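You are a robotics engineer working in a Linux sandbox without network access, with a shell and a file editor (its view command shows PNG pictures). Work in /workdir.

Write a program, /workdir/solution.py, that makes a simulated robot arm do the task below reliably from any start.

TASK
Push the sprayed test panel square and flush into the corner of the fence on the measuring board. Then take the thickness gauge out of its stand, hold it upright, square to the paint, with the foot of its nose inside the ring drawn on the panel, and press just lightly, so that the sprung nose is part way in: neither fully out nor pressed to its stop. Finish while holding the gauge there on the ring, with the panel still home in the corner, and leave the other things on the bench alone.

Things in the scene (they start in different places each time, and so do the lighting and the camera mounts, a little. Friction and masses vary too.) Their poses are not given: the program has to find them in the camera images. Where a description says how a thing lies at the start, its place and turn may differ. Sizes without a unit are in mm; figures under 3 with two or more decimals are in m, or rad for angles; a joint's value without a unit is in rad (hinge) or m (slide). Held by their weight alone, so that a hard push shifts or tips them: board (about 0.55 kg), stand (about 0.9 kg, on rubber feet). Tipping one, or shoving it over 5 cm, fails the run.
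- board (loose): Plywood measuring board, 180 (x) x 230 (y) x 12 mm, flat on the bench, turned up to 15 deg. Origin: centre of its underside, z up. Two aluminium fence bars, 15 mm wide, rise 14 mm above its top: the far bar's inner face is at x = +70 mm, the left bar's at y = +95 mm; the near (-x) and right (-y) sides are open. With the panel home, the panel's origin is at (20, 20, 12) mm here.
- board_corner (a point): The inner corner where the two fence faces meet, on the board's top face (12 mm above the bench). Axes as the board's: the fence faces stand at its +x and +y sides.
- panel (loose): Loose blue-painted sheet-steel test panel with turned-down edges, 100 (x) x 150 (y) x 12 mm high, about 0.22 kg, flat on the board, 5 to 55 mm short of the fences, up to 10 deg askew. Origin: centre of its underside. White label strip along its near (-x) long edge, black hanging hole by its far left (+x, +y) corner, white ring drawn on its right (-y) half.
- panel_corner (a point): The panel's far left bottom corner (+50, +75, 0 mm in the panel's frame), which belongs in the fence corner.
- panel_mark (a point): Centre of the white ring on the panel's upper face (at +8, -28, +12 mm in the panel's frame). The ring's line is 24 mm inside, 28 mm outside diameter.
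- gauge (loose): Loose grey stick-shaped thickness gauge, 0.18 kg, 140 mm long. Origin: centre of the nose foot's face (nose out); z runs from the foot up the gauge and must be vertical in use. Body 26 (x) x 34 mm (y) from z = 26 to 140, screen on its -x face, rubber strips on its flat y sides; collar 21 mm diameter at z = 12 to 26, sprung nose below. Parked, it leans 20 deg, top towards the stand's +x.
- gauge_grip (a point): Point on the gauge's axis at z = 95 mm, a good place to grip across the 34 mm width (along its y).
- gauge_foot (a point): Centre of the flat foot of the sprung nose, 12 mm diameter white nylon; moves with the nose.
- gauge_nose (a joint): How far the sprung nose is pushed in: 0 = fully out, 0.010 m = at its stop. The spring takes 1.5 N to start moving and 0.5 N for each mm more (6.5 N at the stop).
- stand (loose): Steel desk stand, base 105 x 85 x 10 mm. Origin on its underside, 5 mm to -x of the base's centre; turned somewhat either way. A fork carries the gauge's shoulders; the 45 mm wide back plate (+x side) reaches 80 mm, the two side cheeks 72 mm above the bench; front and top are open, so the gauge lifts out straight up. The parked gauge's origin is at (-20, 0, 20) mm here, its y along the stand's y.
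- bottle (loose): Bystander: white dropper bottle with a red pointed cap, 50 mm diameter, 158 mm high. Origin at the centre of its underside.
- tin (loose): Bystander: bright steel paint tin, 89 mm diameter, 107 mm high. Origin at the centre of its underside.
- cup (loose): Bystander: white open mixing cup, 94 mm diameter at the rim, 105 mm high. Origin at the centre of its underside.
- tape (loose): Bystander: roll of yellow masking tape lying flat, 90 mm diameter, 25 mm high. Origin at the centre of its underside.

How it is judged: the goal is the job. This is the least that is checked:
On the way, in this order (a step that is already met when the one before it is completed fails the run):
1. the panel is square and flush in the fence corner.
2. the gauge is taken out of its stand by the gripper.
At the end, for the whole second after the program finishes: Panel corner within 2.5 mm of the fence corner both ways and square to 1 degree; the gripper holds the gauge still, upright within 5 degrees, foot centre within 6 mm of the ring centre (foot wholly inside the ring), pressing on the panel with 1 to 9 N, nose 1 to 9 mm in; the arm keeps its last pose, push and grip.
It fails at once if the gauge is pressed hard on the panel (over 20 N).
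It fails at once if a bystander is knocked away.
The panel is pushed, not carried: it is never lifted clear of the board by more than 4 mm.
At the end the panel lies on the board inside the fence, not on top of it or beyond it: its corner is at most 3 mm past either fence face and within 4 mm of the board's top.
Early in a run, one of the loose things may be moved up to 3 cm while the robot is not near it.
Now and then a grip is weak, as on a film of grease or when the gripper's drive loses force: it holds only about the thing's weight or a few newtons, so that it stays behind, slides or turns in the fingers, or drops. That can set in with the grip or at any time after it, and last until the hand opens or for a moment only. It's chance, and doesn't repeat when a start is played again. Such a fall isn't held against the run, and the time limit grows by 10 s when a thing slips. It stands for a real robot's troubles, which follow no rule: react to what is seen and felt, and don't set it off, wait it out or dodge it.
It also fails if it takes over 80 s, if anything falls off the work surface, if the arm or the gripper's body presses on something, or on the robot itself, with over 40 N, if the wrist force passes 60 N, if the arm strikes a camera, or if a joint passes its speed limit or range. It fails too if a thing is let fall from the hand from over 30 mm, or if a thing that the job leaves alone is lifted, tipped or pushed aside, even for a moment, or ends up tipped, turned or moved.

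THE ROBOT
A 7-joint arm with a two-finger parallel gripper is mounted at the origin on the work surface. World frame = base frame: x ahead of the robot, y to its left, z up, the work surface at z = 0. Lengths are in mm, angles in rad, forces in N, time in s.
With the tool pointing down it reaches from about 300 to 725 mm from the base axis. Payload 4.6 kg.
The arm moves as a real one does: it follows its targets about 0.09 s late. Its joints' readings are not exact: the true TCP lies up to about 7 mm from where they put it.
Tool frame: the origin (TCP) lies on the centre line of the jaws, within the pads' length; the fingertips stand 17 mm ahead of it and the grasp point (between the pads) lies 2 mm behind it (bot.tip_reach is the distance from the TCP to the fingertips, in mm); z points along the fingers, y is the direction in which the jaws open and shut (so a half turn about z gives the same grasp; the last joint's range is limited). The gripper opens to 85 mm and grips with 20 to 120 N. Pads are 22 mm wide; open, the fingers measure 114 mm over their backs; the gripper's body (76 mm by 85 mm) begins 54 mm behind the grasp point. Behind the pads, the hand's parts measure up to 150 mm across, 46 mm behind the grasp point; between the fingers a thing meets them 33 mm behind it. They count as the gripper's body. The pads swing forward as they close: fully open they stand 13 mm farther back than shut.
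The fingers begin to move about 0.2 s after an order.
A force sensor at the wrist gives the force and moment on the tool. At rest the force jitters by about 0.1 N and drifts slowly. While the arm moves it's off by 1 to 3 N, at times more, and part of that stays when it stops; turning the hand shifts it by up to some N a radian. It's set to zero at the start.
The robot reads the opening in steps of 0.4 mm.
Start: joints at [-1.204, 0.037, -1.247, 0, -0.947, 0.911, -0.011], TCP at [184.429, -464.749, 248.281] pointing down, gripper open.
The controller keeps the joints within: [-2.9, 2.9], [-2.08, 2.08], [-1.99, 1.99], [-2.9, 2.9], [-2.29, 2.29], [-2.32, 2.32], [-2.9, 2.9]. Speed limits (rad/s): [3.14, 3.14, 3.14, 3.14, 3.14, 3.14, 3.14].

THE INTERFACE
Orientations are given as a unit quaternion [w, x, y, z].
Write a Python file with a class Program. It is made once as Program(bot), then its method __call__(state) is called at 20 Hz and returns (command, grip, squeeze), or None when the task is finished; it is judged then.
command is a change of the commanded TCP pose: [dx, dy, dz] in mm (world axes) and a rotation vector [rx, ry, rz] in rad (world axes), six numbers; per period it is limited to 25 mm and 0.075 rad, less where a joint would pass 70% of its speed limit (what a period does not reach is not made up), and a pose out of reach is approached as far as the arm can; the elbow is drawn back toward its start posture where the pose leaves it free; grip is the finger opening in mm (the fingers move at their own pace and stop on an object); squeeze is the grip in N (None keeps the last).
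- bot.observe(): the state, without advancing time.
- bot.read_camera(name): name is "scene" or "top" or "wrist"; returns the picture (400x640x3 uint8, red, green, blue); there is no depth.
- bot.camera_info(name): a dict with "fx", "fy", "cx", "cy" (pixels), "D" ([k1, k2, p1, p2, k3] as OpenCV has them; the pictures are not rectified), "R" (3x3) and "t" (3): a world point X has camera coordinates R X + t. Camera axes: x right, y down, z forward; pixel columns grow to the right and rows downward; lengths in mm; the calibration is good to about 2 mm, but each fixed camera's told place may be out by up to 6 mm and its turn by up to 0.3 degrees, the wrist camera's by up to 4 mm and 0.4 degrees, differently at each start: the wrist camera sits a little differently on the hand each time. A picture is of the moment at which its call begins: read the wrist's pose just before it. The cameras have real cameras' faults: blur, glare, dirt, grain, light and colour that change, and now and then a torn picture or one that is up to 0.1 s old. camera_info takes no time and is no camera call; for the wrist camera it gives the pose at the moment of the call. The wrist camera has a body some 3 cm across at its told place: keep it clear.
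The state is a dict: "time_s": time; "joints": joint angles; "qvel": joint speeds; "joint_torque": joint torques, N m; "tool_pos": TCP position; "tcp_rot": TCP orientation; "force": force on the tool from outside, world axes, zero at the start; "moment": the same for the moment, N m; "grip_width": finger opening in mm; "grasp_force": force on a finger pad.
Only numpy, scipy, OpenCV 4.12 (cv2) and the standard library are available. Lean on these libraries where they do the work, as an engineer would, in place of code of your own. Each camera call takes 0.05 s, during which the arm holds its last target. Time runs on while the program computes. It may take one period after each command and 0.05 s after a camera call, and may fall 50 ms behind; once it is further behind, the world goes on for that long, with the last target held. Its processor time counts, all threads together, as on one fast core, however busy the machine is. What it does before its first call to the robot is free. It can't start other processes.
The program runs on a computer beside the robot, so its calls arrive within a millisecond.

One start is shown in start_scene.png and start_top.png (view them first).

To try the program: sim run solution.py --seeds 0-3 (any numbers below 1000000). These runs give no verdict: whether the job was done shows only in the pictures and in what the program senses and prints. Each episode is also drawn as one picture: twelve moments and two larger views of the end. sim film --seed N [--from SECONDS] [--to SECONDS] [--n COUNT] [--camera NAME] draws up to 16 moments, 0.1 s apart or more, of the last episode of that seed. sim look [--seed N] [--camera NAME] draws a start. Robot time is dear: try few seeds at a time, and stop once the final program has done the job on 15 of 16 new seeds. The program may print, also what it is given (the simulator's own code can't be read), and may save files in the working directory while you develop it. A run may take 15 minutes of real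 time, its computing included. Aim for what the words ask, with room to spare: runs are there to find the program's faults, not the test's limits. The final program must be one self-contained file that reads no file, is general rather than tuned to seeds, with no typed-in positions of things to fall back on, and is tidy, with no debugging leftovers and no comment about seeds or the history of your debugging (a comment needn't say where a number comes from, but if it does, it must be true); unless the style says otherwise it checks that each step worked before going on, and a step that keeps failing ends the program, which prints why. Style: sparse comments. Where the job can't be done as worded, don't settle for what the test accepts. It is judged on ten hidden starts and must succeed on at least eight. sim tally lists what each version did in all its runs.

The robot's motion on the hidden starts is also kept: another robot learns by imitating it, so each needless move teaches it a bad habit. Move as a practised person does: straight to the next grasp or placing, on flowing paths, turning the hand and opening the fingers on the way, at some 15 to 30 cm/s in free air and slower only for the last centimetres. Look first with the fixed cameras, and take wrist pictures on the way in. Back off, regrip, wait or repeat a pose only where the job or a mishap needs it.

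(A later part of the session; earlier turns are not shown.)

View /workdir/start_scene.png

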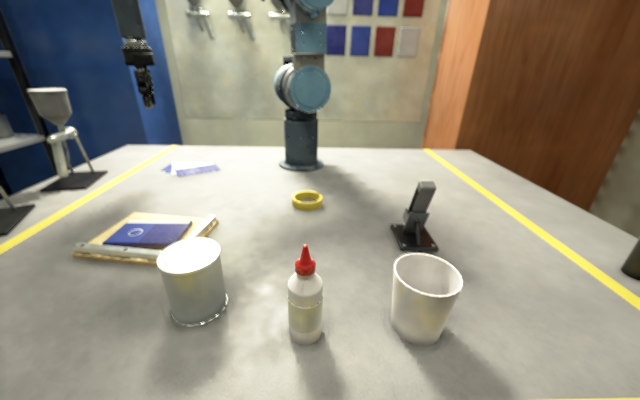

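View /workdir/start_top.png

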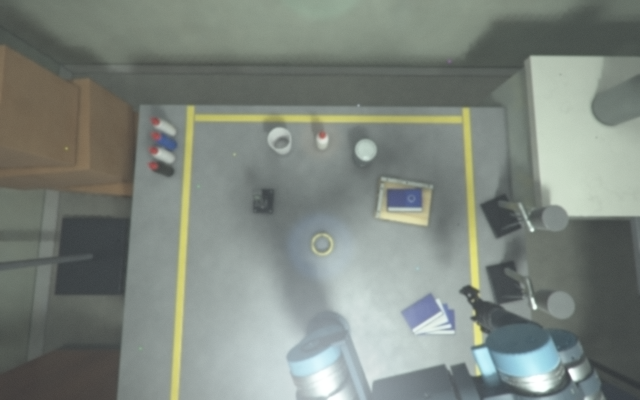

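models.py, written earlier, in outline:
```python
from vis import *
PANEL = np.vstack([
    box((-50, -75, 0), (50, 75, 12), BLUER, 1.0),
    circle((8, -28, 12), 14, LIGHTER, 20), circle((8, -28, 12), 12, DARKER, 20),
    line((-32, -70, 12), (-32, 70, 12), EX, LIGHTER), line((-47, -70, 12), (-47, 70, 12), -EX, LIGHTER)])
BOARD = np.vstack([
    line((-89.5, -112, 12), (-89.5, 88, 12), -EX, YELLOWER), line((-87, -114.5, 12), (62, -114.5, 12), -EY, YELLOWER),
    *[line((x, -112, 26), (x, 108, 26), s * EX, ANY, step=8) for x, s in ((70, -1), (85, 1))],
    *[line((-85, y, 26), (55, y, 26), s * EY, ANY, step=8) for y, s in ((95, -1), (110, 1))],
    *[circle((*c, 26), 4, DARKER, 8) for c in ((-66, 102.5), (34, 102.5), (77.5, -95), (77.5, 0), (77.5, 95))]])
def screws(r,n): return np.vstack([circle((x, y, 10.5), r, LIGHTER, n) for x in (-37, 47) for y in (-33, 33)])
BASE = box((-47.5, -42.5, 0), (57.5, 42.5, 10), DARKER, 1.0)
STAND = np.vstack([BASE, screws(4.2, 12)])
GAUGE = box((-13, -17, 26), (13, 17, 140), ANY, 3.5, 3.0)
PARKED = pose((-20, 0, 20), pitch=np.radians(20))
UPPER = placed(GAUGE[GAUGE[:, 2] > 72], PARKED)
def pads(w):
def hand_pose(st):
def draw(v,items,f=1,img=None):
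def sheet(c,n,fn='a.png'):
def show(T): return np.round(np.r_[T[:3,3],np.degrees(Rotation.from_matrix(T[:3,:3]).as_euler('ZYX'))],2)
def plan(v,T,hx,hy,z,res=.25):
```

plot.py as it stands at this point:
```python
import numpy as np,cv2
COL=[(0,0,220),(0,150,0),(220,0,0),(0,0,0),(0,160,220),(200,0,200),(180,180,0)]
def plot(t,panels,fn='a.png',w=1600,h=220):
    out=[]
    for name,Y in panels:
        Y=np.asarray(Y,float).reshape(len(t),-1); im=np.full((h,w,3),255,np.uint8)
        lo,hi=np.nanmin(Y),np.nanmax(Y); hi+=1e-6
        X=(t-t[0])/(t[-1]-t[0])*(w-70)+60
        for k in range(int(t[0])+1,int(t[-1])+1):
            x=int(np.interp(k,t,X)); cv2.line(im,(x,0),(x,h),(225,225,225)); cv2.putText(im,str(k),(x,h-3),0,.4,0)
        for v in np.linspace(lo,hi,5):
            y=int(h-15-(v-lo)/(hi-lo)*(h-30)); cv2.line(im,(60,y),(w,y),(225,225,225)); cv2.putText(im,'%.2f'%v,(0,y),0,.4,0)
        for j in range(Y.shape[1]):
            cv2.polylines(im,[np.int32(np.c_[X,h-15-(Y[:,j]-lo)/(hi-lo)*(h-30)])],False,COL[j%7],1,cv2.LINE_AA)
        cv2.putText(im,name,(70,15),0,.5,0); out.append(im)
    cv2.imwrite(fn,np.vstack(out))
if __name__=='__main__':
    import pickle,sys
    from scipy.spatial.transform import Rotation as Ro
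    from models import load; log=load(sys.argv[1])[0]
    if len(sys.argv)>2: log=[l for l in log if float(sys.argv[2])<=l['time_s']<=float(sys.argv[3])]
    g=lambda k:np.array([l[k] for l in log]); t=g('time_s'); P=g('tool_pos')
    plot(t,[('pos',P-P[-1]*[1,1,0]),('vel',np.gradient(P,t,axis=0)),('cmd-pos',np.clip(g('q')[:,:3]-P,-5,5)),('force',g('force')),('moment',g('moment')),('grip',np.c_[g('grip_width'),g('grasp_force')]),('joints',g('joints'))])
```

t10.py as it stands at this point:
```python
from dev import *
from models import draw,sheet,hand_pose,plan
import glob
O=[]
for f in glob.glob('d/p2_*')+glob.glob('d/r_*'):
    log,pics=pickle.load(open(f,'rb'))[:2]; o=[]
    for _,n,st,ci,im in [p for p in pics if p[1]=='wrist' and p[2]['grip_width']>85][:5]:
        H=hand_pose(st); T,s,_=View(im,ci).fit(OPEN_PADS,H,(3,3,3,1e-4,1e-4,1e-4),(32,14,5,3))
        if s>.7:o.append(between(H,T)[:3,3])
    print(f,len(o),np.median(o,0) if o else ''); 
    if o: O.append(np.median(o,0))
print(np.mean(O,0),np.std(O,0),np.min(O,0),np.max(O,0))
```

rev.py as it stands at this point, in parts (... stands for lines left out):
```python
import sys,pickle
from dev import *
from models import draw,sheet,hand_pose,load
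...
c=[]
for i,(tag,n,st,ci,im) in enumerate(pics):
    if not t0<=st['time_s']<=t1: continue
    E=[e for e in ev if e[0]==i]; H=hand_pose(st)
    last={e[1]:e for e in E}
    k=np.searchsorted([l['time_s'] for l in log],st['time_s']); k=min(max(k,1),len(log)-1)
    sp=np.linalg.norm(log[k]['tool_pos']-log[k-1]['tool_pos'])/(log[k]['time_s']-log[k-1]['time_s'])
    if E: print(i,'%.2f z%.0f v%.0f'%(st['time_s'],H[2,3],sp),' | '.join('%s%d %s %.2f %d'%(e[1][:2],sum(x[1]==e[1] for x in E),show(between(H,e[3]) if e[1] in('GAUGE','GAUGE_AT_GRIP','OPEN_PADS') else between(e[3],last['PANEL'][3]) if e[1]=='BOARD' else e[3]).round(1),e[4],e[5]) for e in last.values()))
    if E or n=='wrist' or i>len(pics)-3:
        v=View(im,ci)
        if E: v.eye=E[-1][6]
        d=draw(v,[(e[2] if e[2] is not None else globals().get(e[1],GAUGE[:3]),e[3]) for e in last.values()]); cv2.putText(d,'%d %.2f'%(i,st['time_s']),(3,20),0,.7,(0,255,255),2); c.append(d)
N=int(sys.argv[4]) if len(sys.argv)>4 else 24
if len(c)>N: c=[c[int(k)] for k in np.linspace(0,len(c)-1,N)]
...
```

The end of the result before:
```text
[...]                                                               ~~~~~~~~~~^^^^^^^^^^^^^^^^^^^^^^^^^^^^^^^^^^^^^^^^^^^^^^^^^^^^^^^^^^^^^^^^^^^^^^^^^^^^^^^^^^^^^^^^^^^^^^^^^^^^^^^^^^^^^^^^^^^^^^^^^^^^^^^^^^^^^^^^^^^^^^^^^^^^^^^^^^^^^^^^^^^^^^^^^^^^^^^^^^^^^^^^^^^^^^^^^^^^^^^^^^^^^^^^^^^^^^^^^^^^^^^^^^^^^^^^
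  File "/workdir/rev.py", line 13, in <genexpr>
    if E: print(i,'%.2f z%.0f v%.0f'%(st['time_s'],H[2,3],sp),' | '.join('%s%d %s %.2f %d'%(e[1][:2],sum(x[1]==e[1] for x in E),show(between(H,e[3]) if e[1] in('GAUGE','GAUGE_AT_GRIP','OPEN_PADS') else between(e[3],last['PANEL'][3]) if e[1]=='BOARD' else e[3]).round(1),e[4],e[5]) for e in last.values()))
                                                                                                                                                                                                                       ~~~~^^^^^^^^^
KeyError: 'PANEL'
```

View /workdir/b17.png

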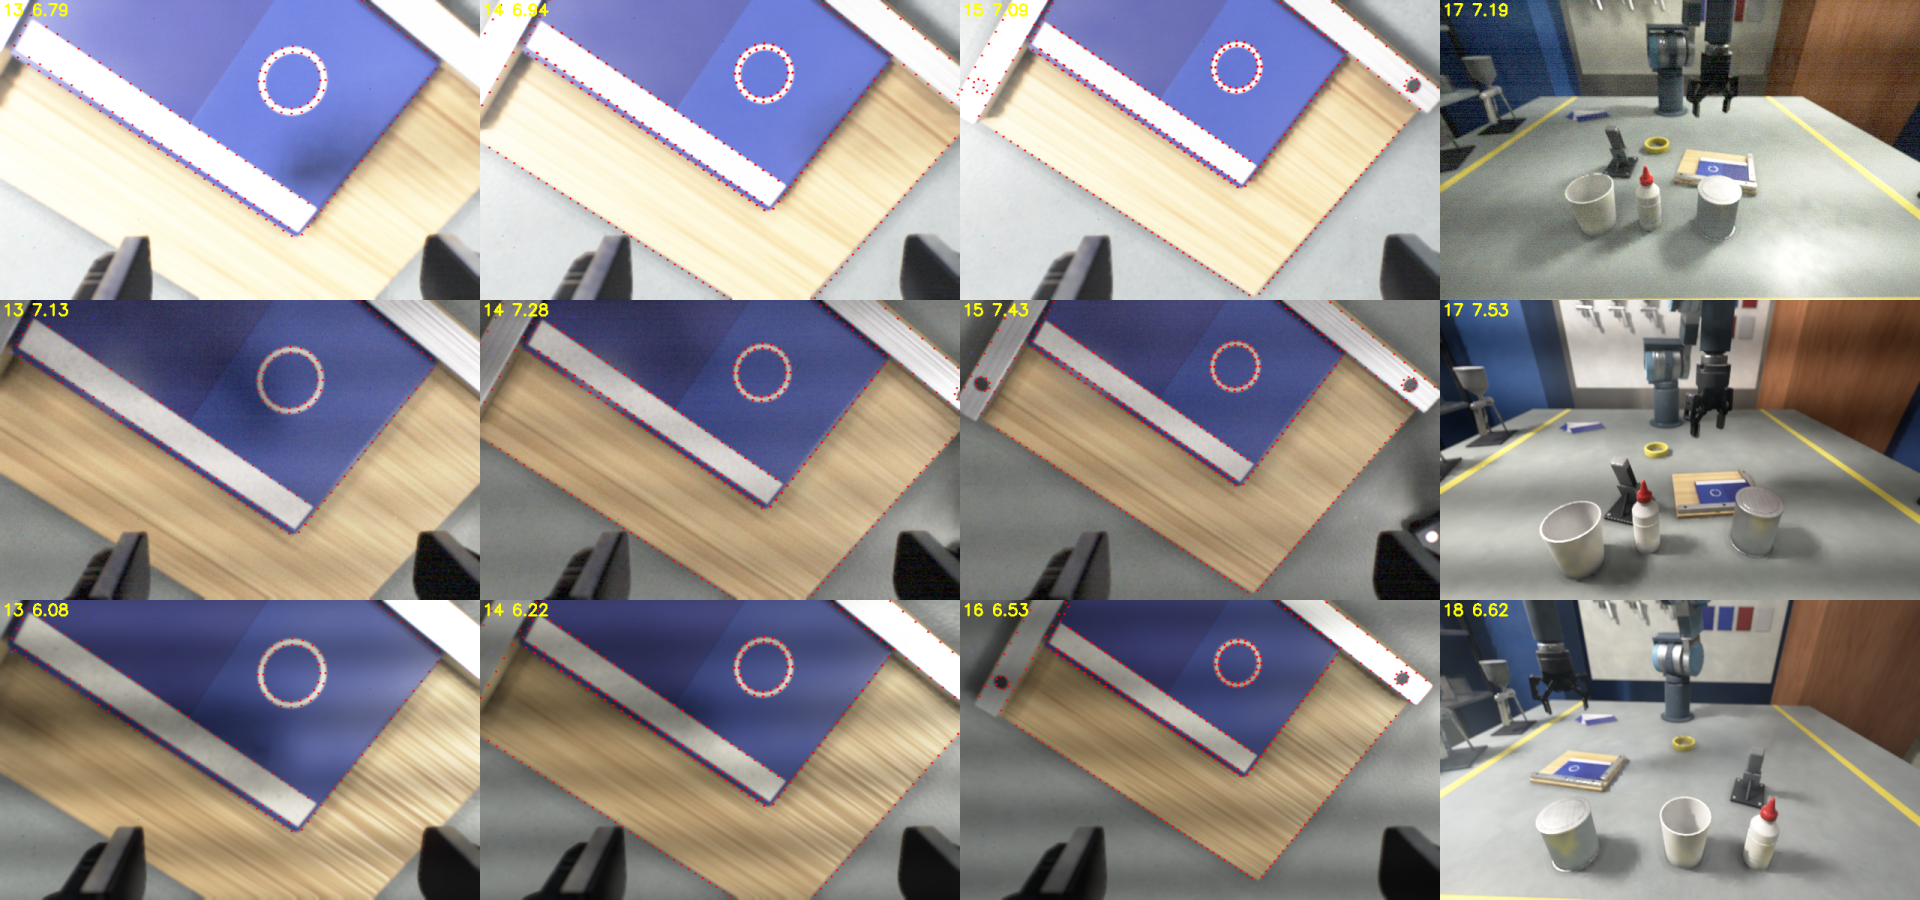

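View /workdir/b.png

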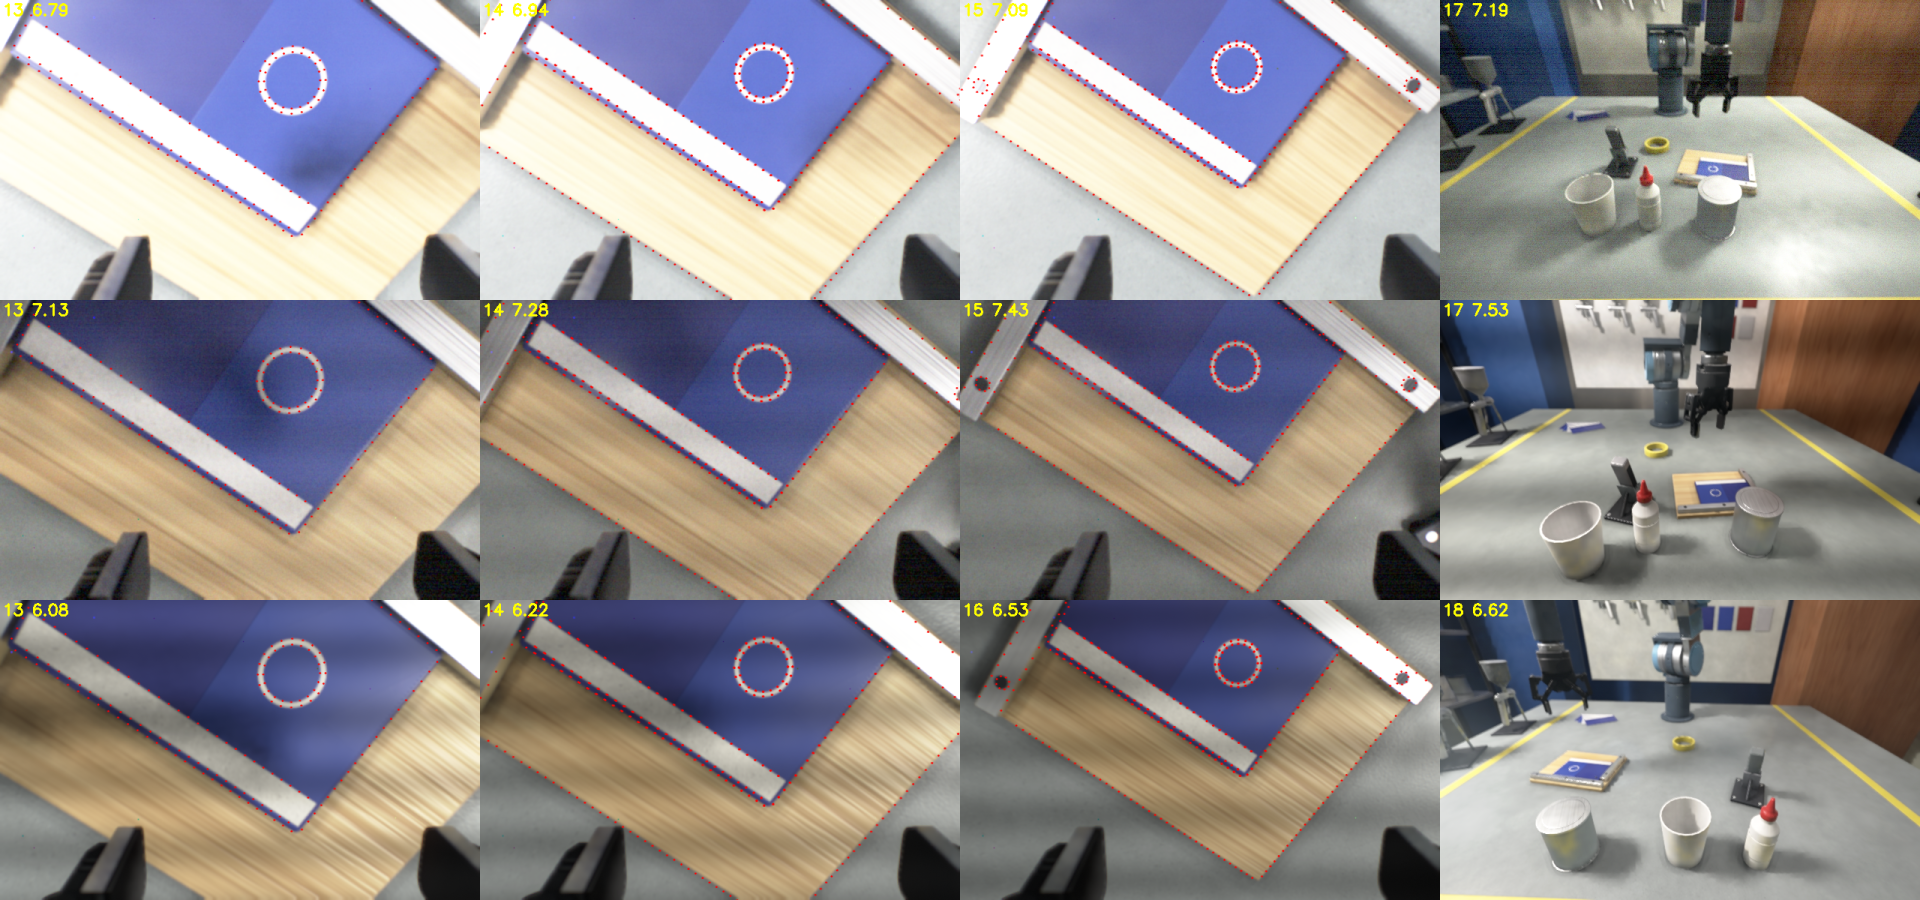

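```bash
cd /workdir && python - <<'EOF'
s=open('rev.py').read()
s=s.replace("else between(e[3],last['PANEL'][3]) if e[1]=='BOARD' else e[3]","else e[3]")
open('rev.py','w').write(s)
EOF
python rev.py 4922 7.5 12 12; cp b.png b17.png; echo; python rev.py 3242 6.8 14 24
```

View /workdir/b17.png

View /workdir/b.png

```text
17 7.53 z202 v214 PA1 [532.  299.7  11.6  -3.9  -0.   -0. ] 0.84 121
18 7.68 z213 v234 ot2 [532.8 299.7  13.7  -3.9  -0.2  -0.3] 0.88 99 | BO1 [511.5 280.4   1.8  -4.   -0.2  -0.3] 1.00 77
28 9.88 z190 v132 ot1 [ 480.4 -284.5   -0.2    0.2    0.     0. ] 0.09 14

15 6.88 z164 v209 ot2 [580.4 178.7  14.8 -13.1   0.4   0.4] 0.90 130 | BO1 [556.  163.8   2.8 -13.1   0.4   0.4] 0.89 110
16 7.03 z192 v165 ot2 [580.5 179.1  14.6 -13.    0.4   0.2] 0.90 129 | BO1 [556.  163.9   2.7 -13.    0.4   0.2] 0.84 108
17 7.17 z212 v212 ot2 [580.5 178.9  14.  -13.    0.4   0. ] 0.83 120 | BO1 [556.  163.6   2.1 -12.9   0.4   0. ] 0.85 100
18 7.33 z223 v216 ot2 [580.8 178.6  14.8 -13.    0.1   0.1] 0.85 112 | BO1 [556.2 163.1   2.7 -13.1   0.1   0.1] 0.94 79
21 7.78 z233 v211 ot1 [ 539.2 -139.4    9.    -5.1    0.3    0. ] 0.55 50
22 7.92 z234 v208 ot1 [ 534.  -141.9   -0.7   -5.1   -0.2    0.1] 0.86 104
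23 8.07 z232 v191 ot1 [ 529.8 -147.5   -8.9   -4.9   -0.4    0.2] 0.66 81
24 8.22 z226 v212 ot2 [ 528.7 -146.1   -9.3   -5.    -0.5   -0.1] 0.53 62
25 8.38 z210 v142 ot2 [ 527.2 -144.8  -11.1   -5.    -0.7    0.6] 0.62 72
26 8.53 z192 v129 ot2 [ 530.3 -144.6  -10.    -4.4   -0.    -0.8] 0.63 80
27 8.68 z191 v67 ot1 [ 528.3 -144.5  -10.8   -4.5    0.3    1. ] 0.61 72
28 8.82 z211 v140 ot1 [ 534.5 -142.7    1.2   -4.7    0.1    0.3] 0.76 78
29 8.97 z226 v59 ot1 [ 526.2 -144.2  -11.5   -4.6   -0.4    1. ] 0.70 73
30 9.12 z228 v16 ot1 [ 526.8 -144.5  -11.7   -4.8   -0.5    0.6] 0.70 71
31 9.28 z227 v15 ot1 [ 526.1 -144.2  -11.8   -4.7   -0.4    1. ] 0.69 70
32 9.43 z227 v15 ot1 [ 534.5 -142.7    1.4   -4.9   -0.     0.3] 0.83 85
33 9.57 z225 v29 ot2 [ 526.2 -144.2  -11.9   -4.7   -0.4    0.9] 0.79 79
34 9.72 z212 v115 ot1 [ 532.8 -143.9    0.4   -7.3    0.3   -0.4] 0.68 70
35 9.88 z193 v100 ot2 [ 534.1 -142.8    1.1   -4.7   -0.2    0.3] 0.80 87
36 10.03 z176 v106 ot1 [ 530.  -144.7  -10.    -4.7   -0.     0. ] 0.80 37
37 10.18 z158 v105 ot1 [ 530.  -144.7   -9.3   -4.8    0.3   -0.9] 0.70 83
38 10.32 z143 v78 ot1 [ 533.3 -143.     0.4   -4.8   -0.4    0.6] 0.81 100
39 10.47 z132 v65 ot1 [ 532.8 -143.    -0.2   -4.8    0.     0.4] 0.88 81
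40 10.62 z126 v11 ot1 [ 532.8 -143.    -0.3   -4.9    0.5    0. ] 0.66 89
51 12.57 z234 v244 ot2 [581.3 179.1  14.5 -12.9  -0.2   0. ] 0.74 79 | BO1 [556.2 161.3   2.5 -12.9  -0.2   0. ] 0.80 55
52 12.72 z232 v245 ot2 [581.2 179.1  14.2 -12.8  -0.   -0.1] 0.85 111 | BO1 [556.1 161.7   2.2 -12.8  -0.   -0.1] 0.76 64
53 12.88 z230 v246 ot2 [581.4 178.5  15.2 -12.9  -0.1   0.3] 0.79 120 | BO1 [556.4 162.3   3.  -12.8  -0.1   0.3] 0.75 80
54 13.03 z225 v228 ot4 [581.1 178.9  14.2 -13.   -0.5   0.1] 0.79 102 | BO3 [556.9 162.8   2.  -13.1  -0.5   0.1] 0.58 85 | PA2 [580.4 180.2  12.2 -13.1  -0.1   0.2] 0.66 124
55 13.25 z217 v91 ot4 [580.6 179.4  14.7 -13.    0.    0. ] 0.70 37 | BO3 [556.8 164.    2.7 -13.1   0.    0. ] 0.74 85 | PA2 [579.6 179.7  15.7 -12.8   0.    0.1] 0.71 72
```

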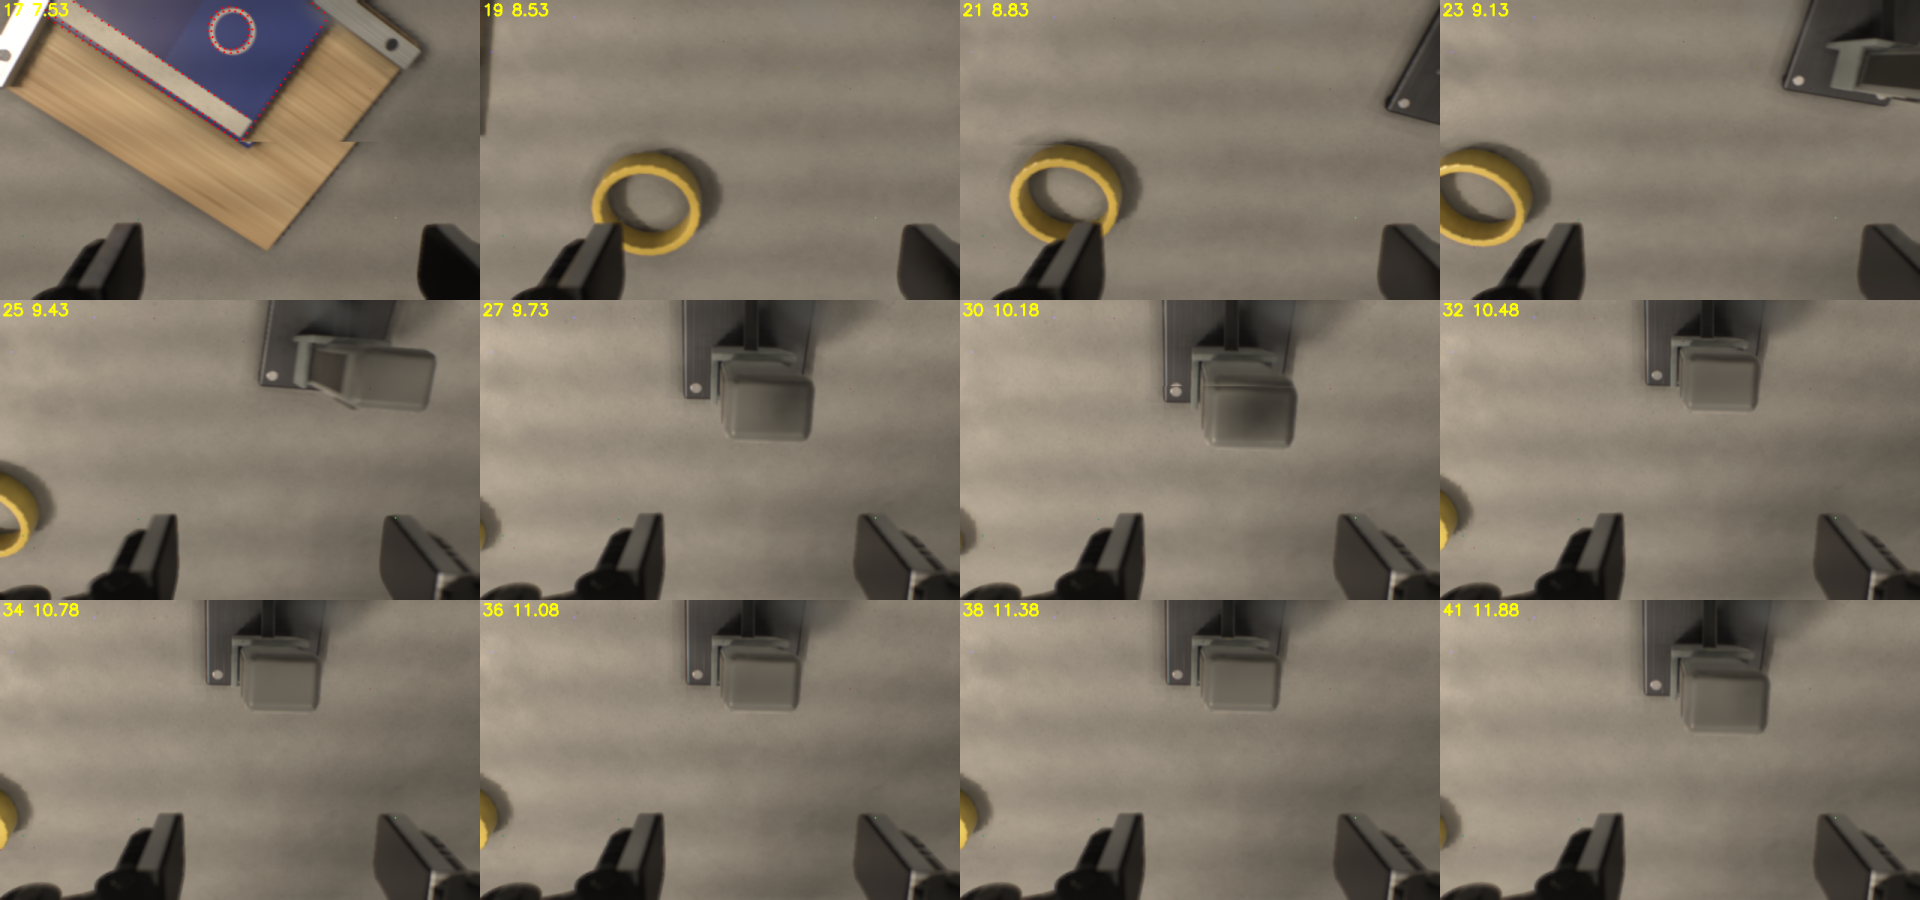

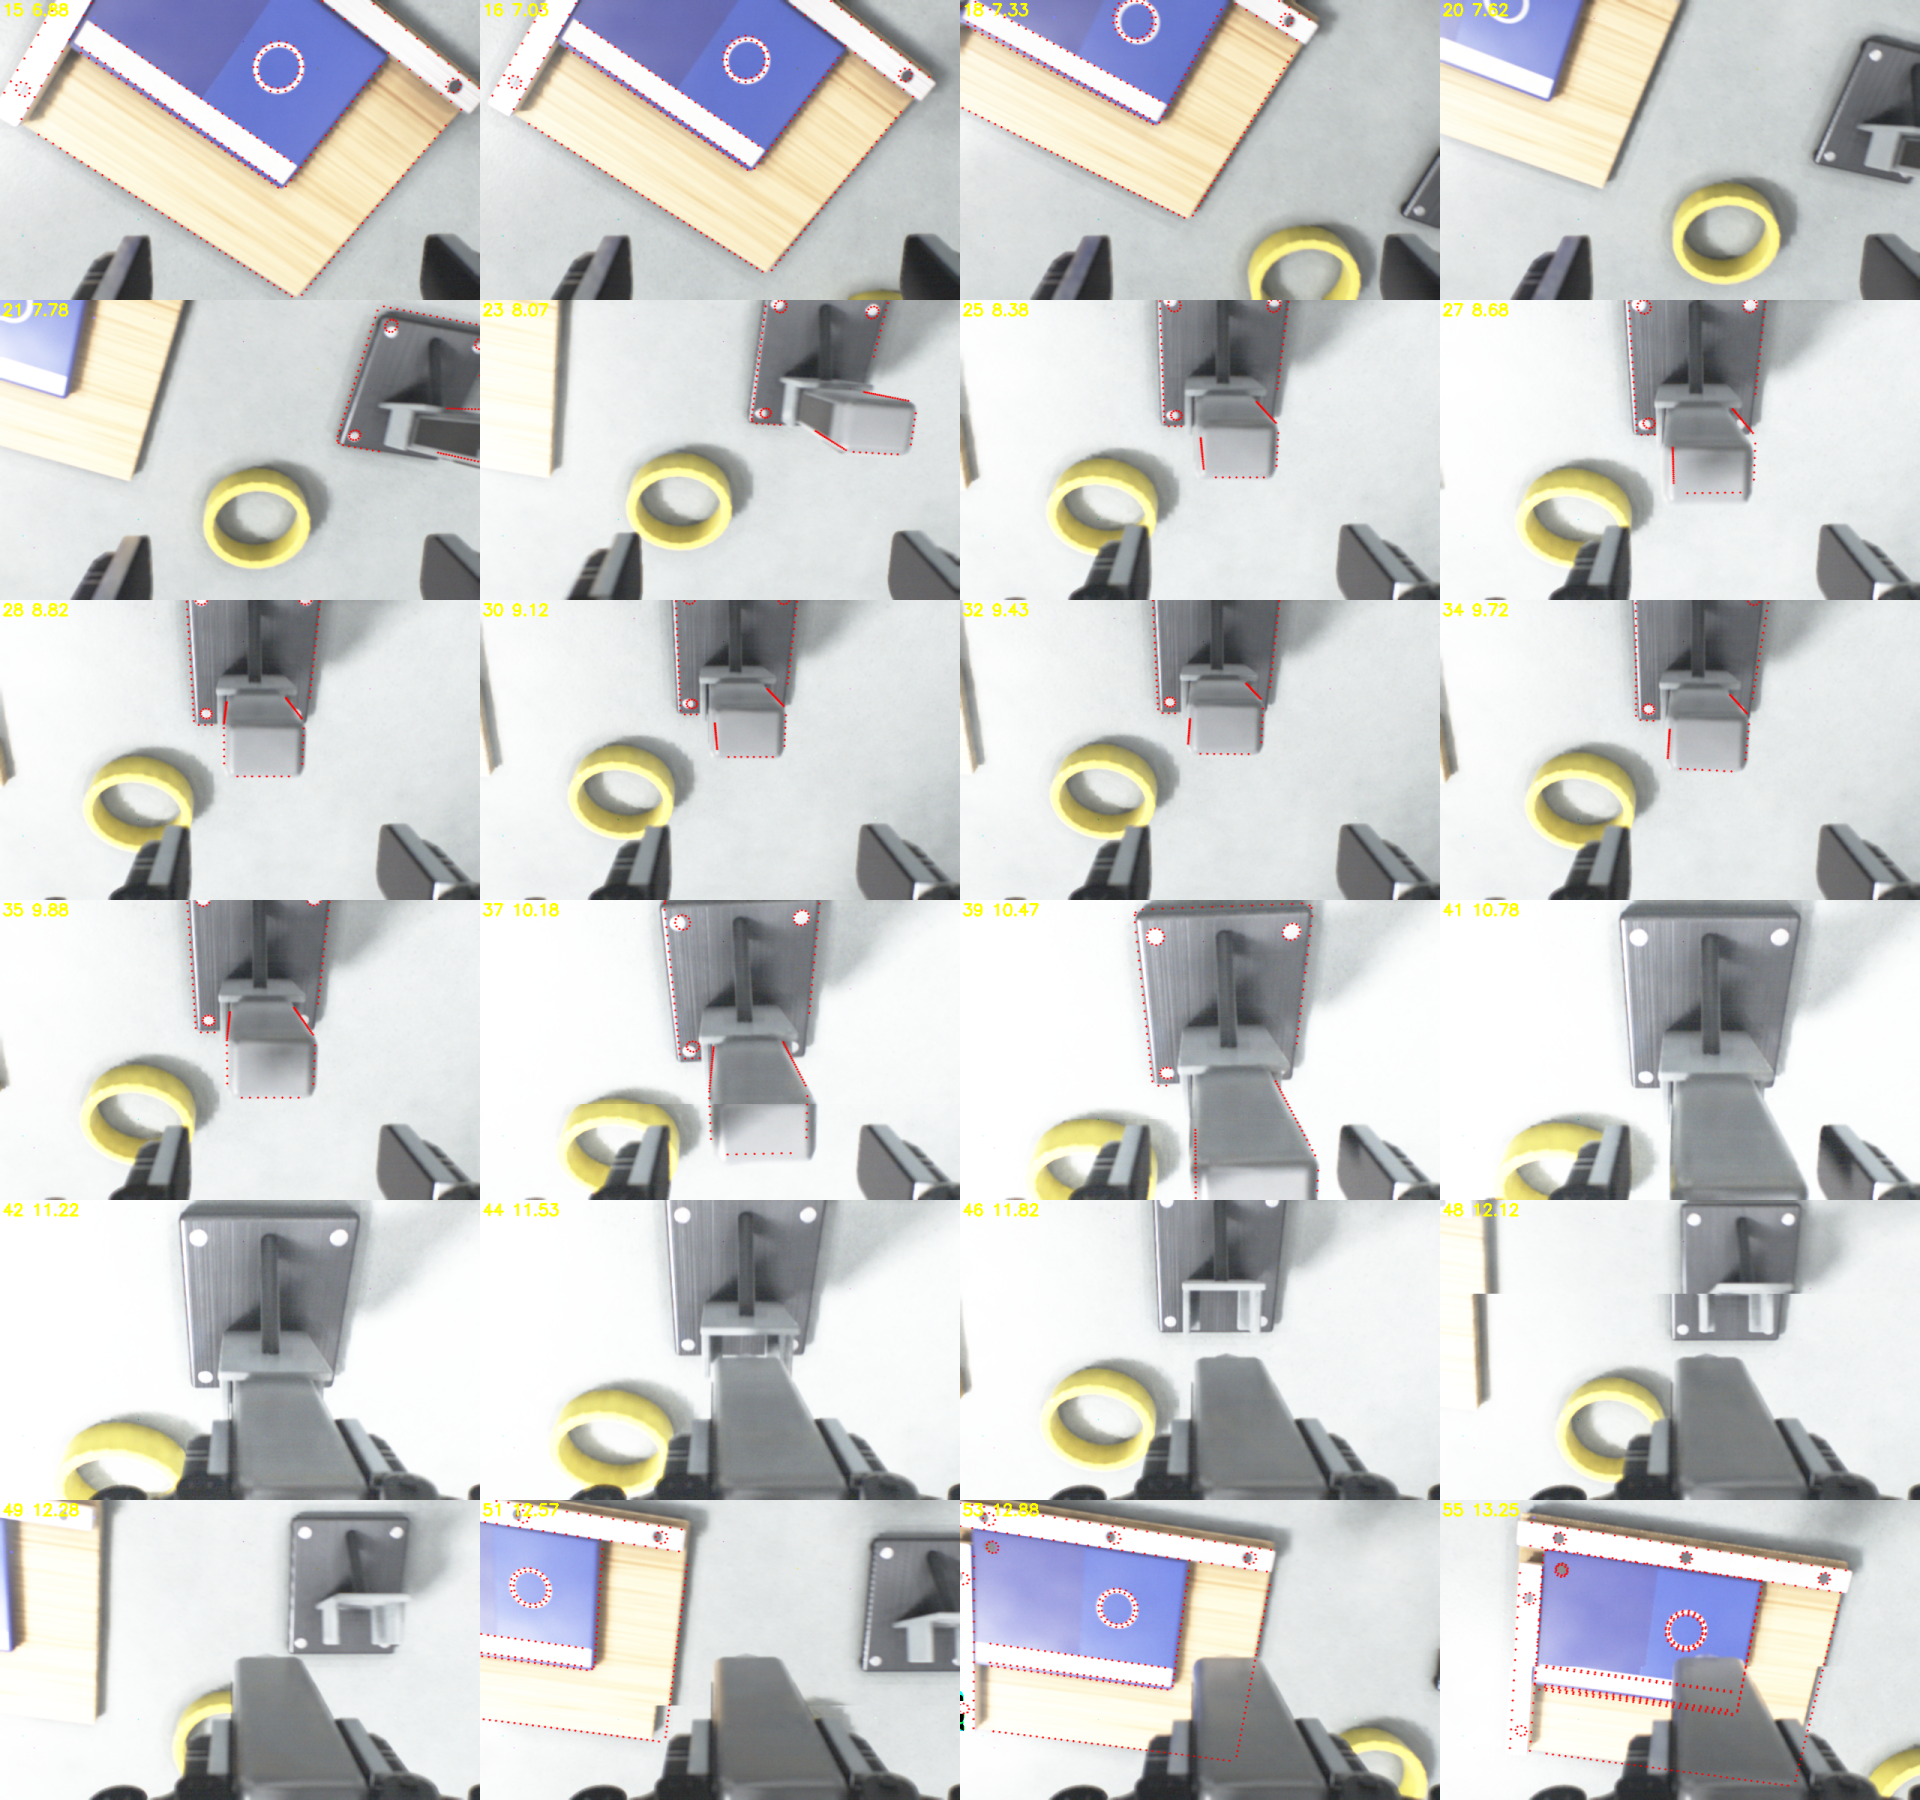

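```bash
cd /workdir && python rev.py 3242 50 70 16 | cut -c1-150; ls d
```

View /workdir/pics/film_47_0.png

```text
163 50.74 z95 v204 PA1 [588.6 186.2  13.2 -14.5   0.    0.5] 0.95 150
164 50.89 z127 v209 ot2 [589.1 186.7  14.3 -14.5   0.7   0.4] 0.90 129 | BO1 [564.4 172.2   2.4 -14.4   0.7   0.4] 0.96 72
165 51.04 z163 v210 ot2 [589.5 187.1  15.  -14.5   0.4   0.5] 0.90 130 | BO1 [564.8 172.7   2.9 -14.5   0.4   0.5] 0.90 112
166 51.19 z191 v162 PA1 [590.  187.8  17.1 -14.6  -0.    0.1] 0.83 76
167 51.34 z211 v214 ot2 [589.6 187.3  13.9 -14.3   0.4   0. ] 0.83 120 | BO1 [564.6 172.5   2.  -14.3   0.4   0. ] 0.87 100
168 51.49 z221 v220 PA1 [590.1 186.9  15.3 -14.3   0.    0. ] 0.76 59
170 51.79 z227 v216 ot1 [ 534.4 -143.3   -2.9   -4.8   -0.     0. ] 0.84 53
171 51.94 z229 v218 ot1 [ 539.3 -139.9    7.1   -5.4    0.8    0. ] 0.68 58
172 52.09 z231 v213 ot1 [ 534.5 -142.    -0.4   -4.7   -0.6   -0.2] 0.78 104
173 52.24 z230 v201 ot1 [ 530.4 -147.9   -8.    -4.9   -0.5    0.6] 0.60 77
174 52.39 z227 v187 ot1 [ 527.2 -146.3  -13.7   -5.    -0.3    0.1] 0.67 60
175 52.54 z215 v165 ot1 [ 533.2 -151.2   -4.2   -5.6    0.3   -0. ] 0.76 80
176 52.69 z193 v145 ot2 [ 530.4 -144.7  -11.2   -4.7   -0.1   -0.2] 0.66 82
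177 52.84 z192 v69 ot1 [ 530.1 -144.7  -11.    -4.7   -0.    -0.1] 0.67 84
178 52.99 z212 v135 ot2 [ 528.4 -144.5  -10.6   -4.8   -0.6    1. ] 0.56 65
179 53.14 z226 v47 ot1 [ 532.1 -145.5   -3.7   -4.8   -0.4    0. ] 0.71 72
180 53.29 z226 v24 ot1 [ 529.6 -144.8   -8.5   -4.9   -0.7    0.8] 0.62 63
181 53.44 z213 v115 ot2 [ 531.  -145.3   -5.    -5.1   -0.6    0.4] 0.57 63
186 55.04 z208 v34 ot1 [ 534.2 -144.8    2.9   -7.3    0.2   -0.2] 0.78 80
187 55.19 z218 v72 ot1 [ 533.2 -144.3    0.7   -7.2    0.3    0.1] 0.76 77
188 55.34 z216 v64 ot1 [ 533.9 -144.4    2.1   -7.2    0.4   -0.1] 0.63 69
189 55.49 z195 v153 ot1 [ 534.6 -142.8    1.1   -4.8   -0.3    0.8] 0.83 99
191 55.79 z154 v95 ot1 [ 533.6 -143.     0.1   -4.8   -0.1    0.3] 0.87 114
201 57.84 z235 v243 ot2 [589.  182.8  14.1 -14.2  -0.   -0. ] 0.47 19 | BO1 [564.3 169.6   2.1 -14.3  -0.   -0. ] 0.86 61 | PA1 [587.8 192.4   7.4 -13
202 57.99 z235 v244 ot2 [590.1 184.8  15.1 -14.3  -0.1  -0.1] 0.62 63 | BO1 [565.1 170.2   3.  -14.4  -0.1  -0.1] 0.86 75
203 58.14 z236 v243 PA1 [587.5 189.5   6.5 -14.   -0.   -0. ] 0.82 115
204 58.29 z234 v235 PA1 [586.9 187.7   5.3 -14.    0.1   0.1] 0.77 111
205 58.44 z229 v230 ot4 [590.7 187.1  15.  -14.3  -0.2   0.2] 0.79 110 | BO3 [565.4 171.8   2.9 -14.2  -0.2   0.2] 0.65 87 | PA2 [590.8 187.2  15.2 -1
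206 58.67 z219 v109 ot4 [590.3 187.4  14.3 -14.6  -0.3   0.2] 0.81 96 | BO3 [565.5 172.6   2.1 -14.3  -0.3   0.2] 0.72 76 | PA2 [590.2 187.6  14.4 -14
207 58.88 z208 v31 ot2 [590.2 187.5  14.2 -14.5  -0.3   0.3] 0.83 94 | BO1 [565.4 172.9   2.  -14.3  -0.3   0.3] 0.79 106
208 59.02 z199 v62 ot4 [590.  187.4  14.  -14.6  -0.4   0.3] 0.83 87 | BO3 [565.4 172.7   1.7 -14.3  -0.4   0.3] 0.66 94 | PA2 [589.9 187.6  14.  -14.
209 59.24 z190 v33 ot2 [590.1 187.3  14.2 -14.5  -0.3   0.4] 0.84 85 | BO1 [565.3 172.7   1.9 -14.3  -0.3   0.4] 0.73 102
210 59.39 z185 v34 ot2 [589.9 187.2  14.  -14.5  -0.3   0.2] 0.84 81 | BO1 [565.2 172.6   1.8 -14.3  -0.3   0.2] 0.71 98 | PA2 [589.6 187.6  14.  -15.
211 59.54 z179 v32 ot2 [589.9 187.2  14.  -14.5  -0.3   0.3] 0.86 83 | BO1 [565.2 172.6   1.8 -14.3  -0.3   0.3] 0.70 97 | PA2 [589.9 187.5  14.3 -14.
212 59.69 z174 v32 ot2 [589.8 187.1  14.  -14.5  -0.3   0.3] 0.88 84 | BO1 [565.2 172.6   1.8 -14.4  -0.3   0.3] 0.74 101
213 59.84 z169 v32 ot2 [589.9 187.1  12.7 -14.5  -0.4   0.3] 0.89 82 | BO1 [565.2 172.6   0.4 -14.4  -0.4   0.3] 0.74 101
214 59.99 z163 v34 ot2 [589.7 187.   14.1 -14.6  -0.3   0.4] 0.89 82 | BO1 [565.1 172.6   1.8 -14.4  -0.3   0.4] 0.77 103
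215 60.14 z158 v30 ot2 [589.7 187.1  12.8 -14.5  -0.4   0.4] 0.92 81 | BO1 [565.2 172.5   0.5 -14.4  -0.4   0.4] 0.80 107
216 60.99 z136 v11 ot2 [589.5 186.9  14.1 -14.6  -0.3   0.5] 0.97 66 | BO1 [564.9 172.5   1.8 -14.5  -0.3   0.5] 0.94 114
217 61.14 z136 v1 ot2 [589.5 186.9  14.1 -14.6  -0.3   0.5] 0.97 66 | BO1 [564.9 172.5   1.8 -14.5  -0.3   0.5] 0.93 113
p1_4210.pkl
p1_4223.pkl
p2_3019.pkl
p2_3440.pkl
p2_3471.pkl
p2_3670.pkl
p2_4294.pkl
p2_4867.pkl
p2_5107.pkl
p2_5447.pkl
p2_5529.pkl
p2_6001.pkl
p2_648.pkl
p2_718.pkl
r_1140.pkl
r_1880.pkl
r_1972.pkl
r_1982.pkl
r_2817.pkl
r_2878.pkl
r_3242
r_3242.pkl
r_3670.pkl
r_3973.pkl
r_4210.pkl
r_4223.pkl
r_4562.pkl
r_4694.pkl
r_4761.pkl
r_4922
r_4922.pkl
r_5107.pkl
r_5447.pkl
r_5454.pkl
r_5925.pkl
r_6001.pkl
r_670.pkl
s_0_870.pkl
s_1_869.pkl
```

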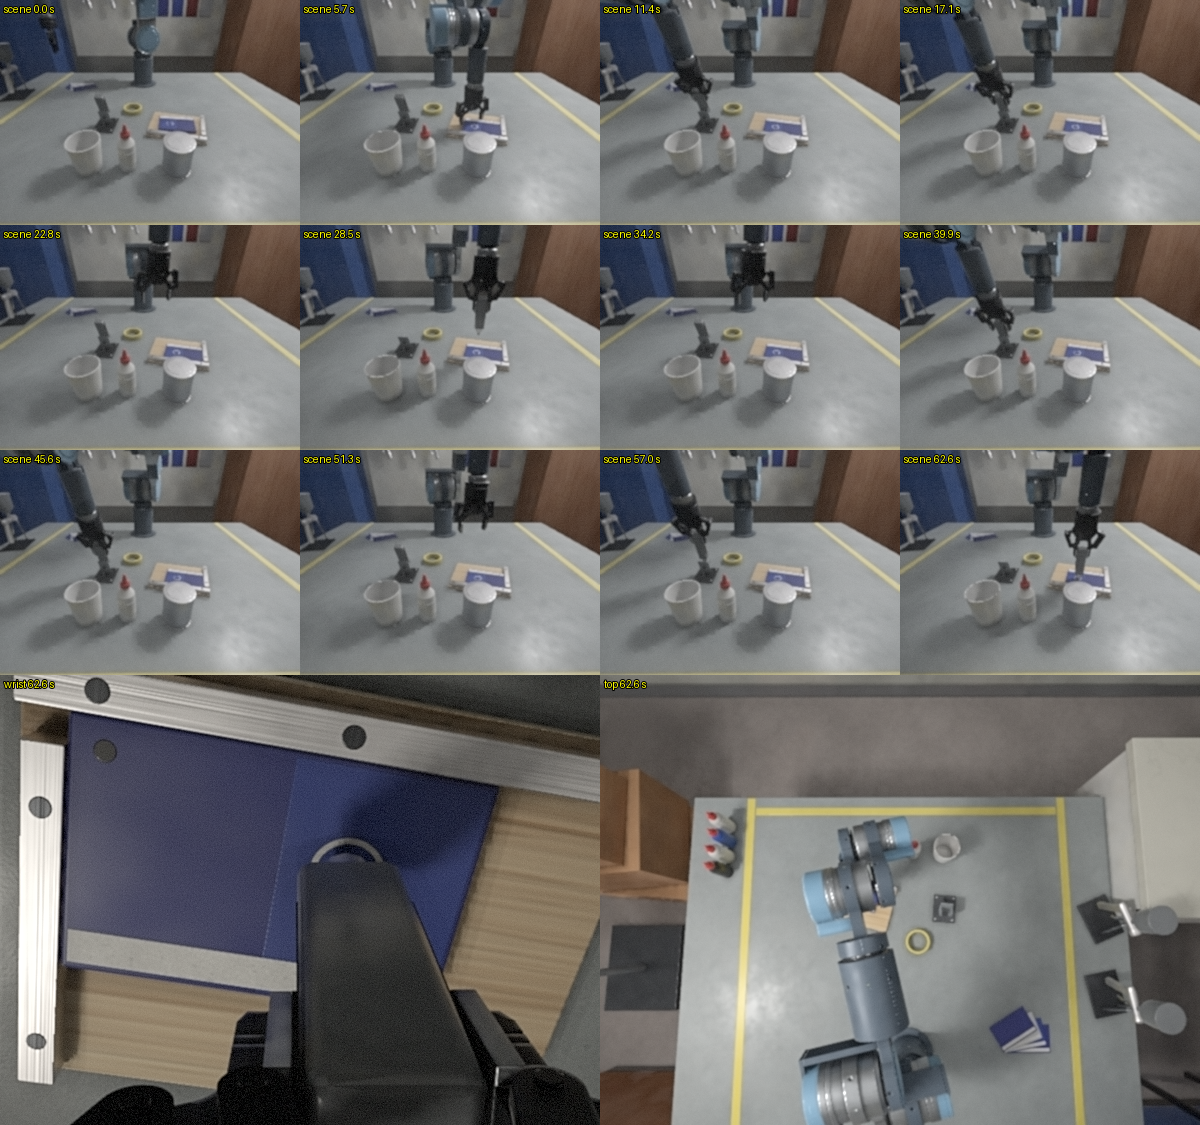

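```bash
cd /workdir && python - <<'EOF'
from models import *
import cv2,numpy as np
log,pics,ev=load('3242')
c=[]
for i in (46,49,55,191,192,193,194,195,196,197,199,203,210,217):
    im=pics[i][4][:,:,::-1].copy(); cv2.putText(im,'%d %.2f'%(i,pics[i][2]['time_s']),(3,20),0,.7,(0,0,255),2)
    cv2.line(im,(300,208),(460,208),(0,0,255)); c.append(cv2.resize(im,None,fx=.7,fy=.7))
sheet(c,4,'b.png')
EOF
python plot.py 3242 55 62
```

View /workdir/b.png

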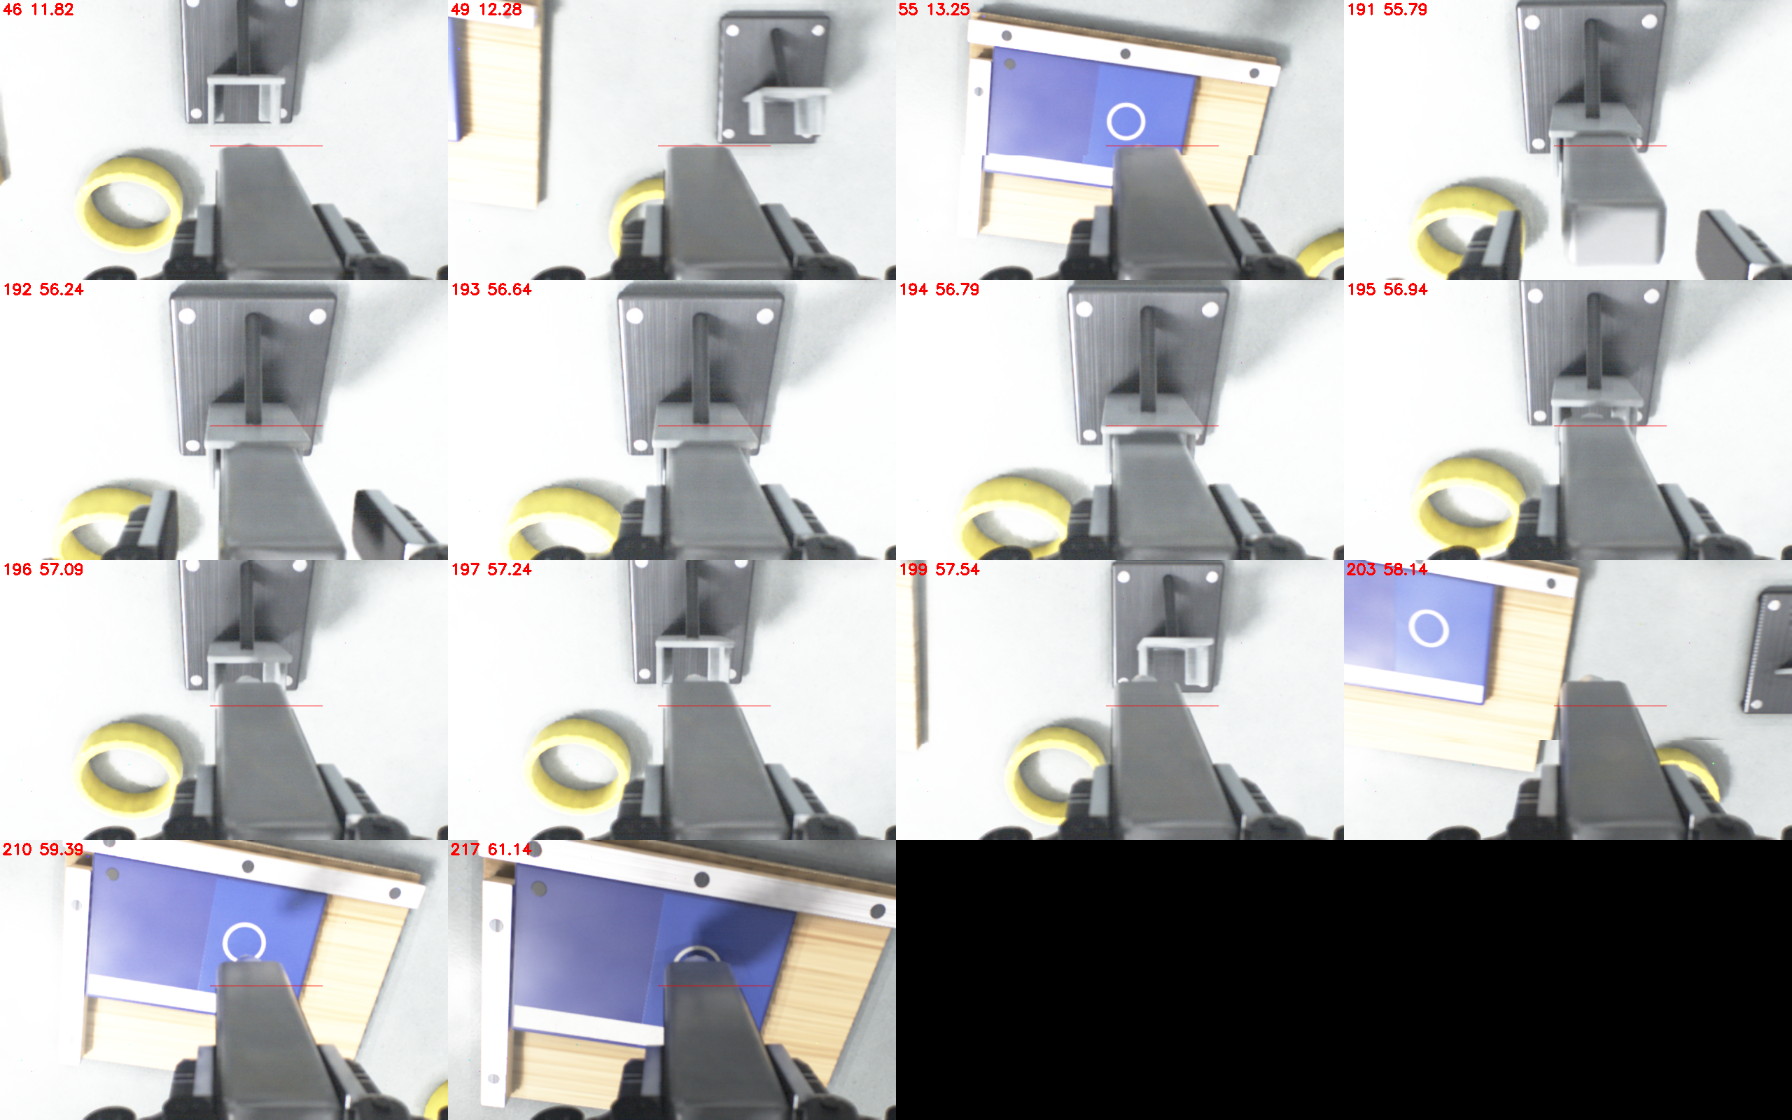

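```bash
cd /workdir && cat > t10.py <<'EOF'
import glob,numpy as np
from models import *
np.set_printoptions(suppress=True,linewidth=200,precision=1)
for f in sorted(glob.glob('d/r_*')):
    try: log,pics,ev=load(f)
    except Exception as e: print(f,'bad'); continue
    P=[e[3][2,3]-12 for e in ev if e[1]=='PANEL' and e[4]>.85 and pics[e[0]][1]=='wrist']
    S={}
    for e in ev:
        if e[1]=='other' and (e[2][:,2]>100).any() and e[4]>0.6: S[e[0]]=e[3][2,3]
    print(f,'bench %.1f'%np.median(P),np.array(list(S.values()))[:14])
EOF
python t10.py
```

```text
d/r_1140.pkl bench 0.5 [-3.8 -2.9 -2.  -0.5 -0.  -0.1 -0.9]
d/r_1880.pkl bench 1.9 [ 3.1  3.   3.9  3.8  1.8 -0.4  1.6  1.7]
d/r_1972.pkl bench 1.6 [ 4.5  3.8  3.   2.5  2.2 -4.7  1.8  1.3  1.4 -2.7]
d/r_1982.pkl bench 0.8 [-1.8  3.8 -1.   2.5  0.1 -0.3 -0.7  2.3 -0.8]
d/r_2817.pkl bench 0.2 [ 2.8  2.5  1.5  0.6  1.   0.8  0.8  0.  -0. ]
d/r_2878.pkl bench 1.2 [2.8 1.6 0.1 0.5 0.2 0.5 0.6 0.4]
d/r_3242 bench 1.2 [ -0.7  -8.9 -11.1 -10.  -10.8   1.2 -11.5 -11.7 -11.8   1.4 -11.9   0.4   1.1 -10. ]
d/r_3242.pkl bench 1.6 []
d/r_3670.pkl bench 0.2 [ 3.3  4.3  1.  -0.1 -0.1 -0.  -3.3]
d/r_3973.pkl bench 1.3 [ 2.4  3.8  3.8  0.5 -0.6 -1.3 -0.5 -1. ]
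d/r_4210.pkl bench 0.4 [ 2.8  0.4 -2.3 -2.  -1.2 -0.7 -0.5 -1.3]
d/r_4223.pkl bench 1.5 [3.5 2.2 0.4 0.8 1.1 1.2 0.9]
d/r_4562.pkl bench 1.1 [-0.6  2.3 -0.1  1.5  3.9 -7.4  0.2  1.4 -0.1  1.   3.1  3.   2.3  0.5]
d/r_4694.pkl bench 1.5 [ 1.8  0.5  1.5  2.9  1.7  2.   1.2  0.4 -9.7  0.9  0.5  0.4]
d/r_4761.pkl bench 0.3 [-1.3 -0.   0.8  1.1  1.6  1.2  1.4  0.8 -0.2 -0.4 -0.6]
d/r_4922 bench 0.6 []
d/r_4922.pkl bad
d/r_5107.pkl bench 1.1 [ 1.2  0.4 -0.6  0.2 -1.7]
d/r_5447.pkl bench -0.4 [ 1.3  2.3 12.   2.4  2.2  1.9  2.1  1.8  0.5  0.4  0.3 -0.7]
d/r_5454.pkl bench 4.5 [7.4 4.7 3.5 3.3 2.2 2.8]
d/r_5925.pkl bench 1.1 [1.2 2.8 2.8 1.6 1.5 1.9 1.8 1.5 1.4]
d/r_6001.pkl bench 1.0 [-0.8  0.6 -1.3 -1.7 -0.3  0.1 -0.4  0.9 -0.6 -0.7]
d/r_670.pkl bench 0.1 [ 0.8  0.5  1.6  5.9 -1.9  2.2  1.2  1.6  0.9  0.9  0.2  0.9]
```

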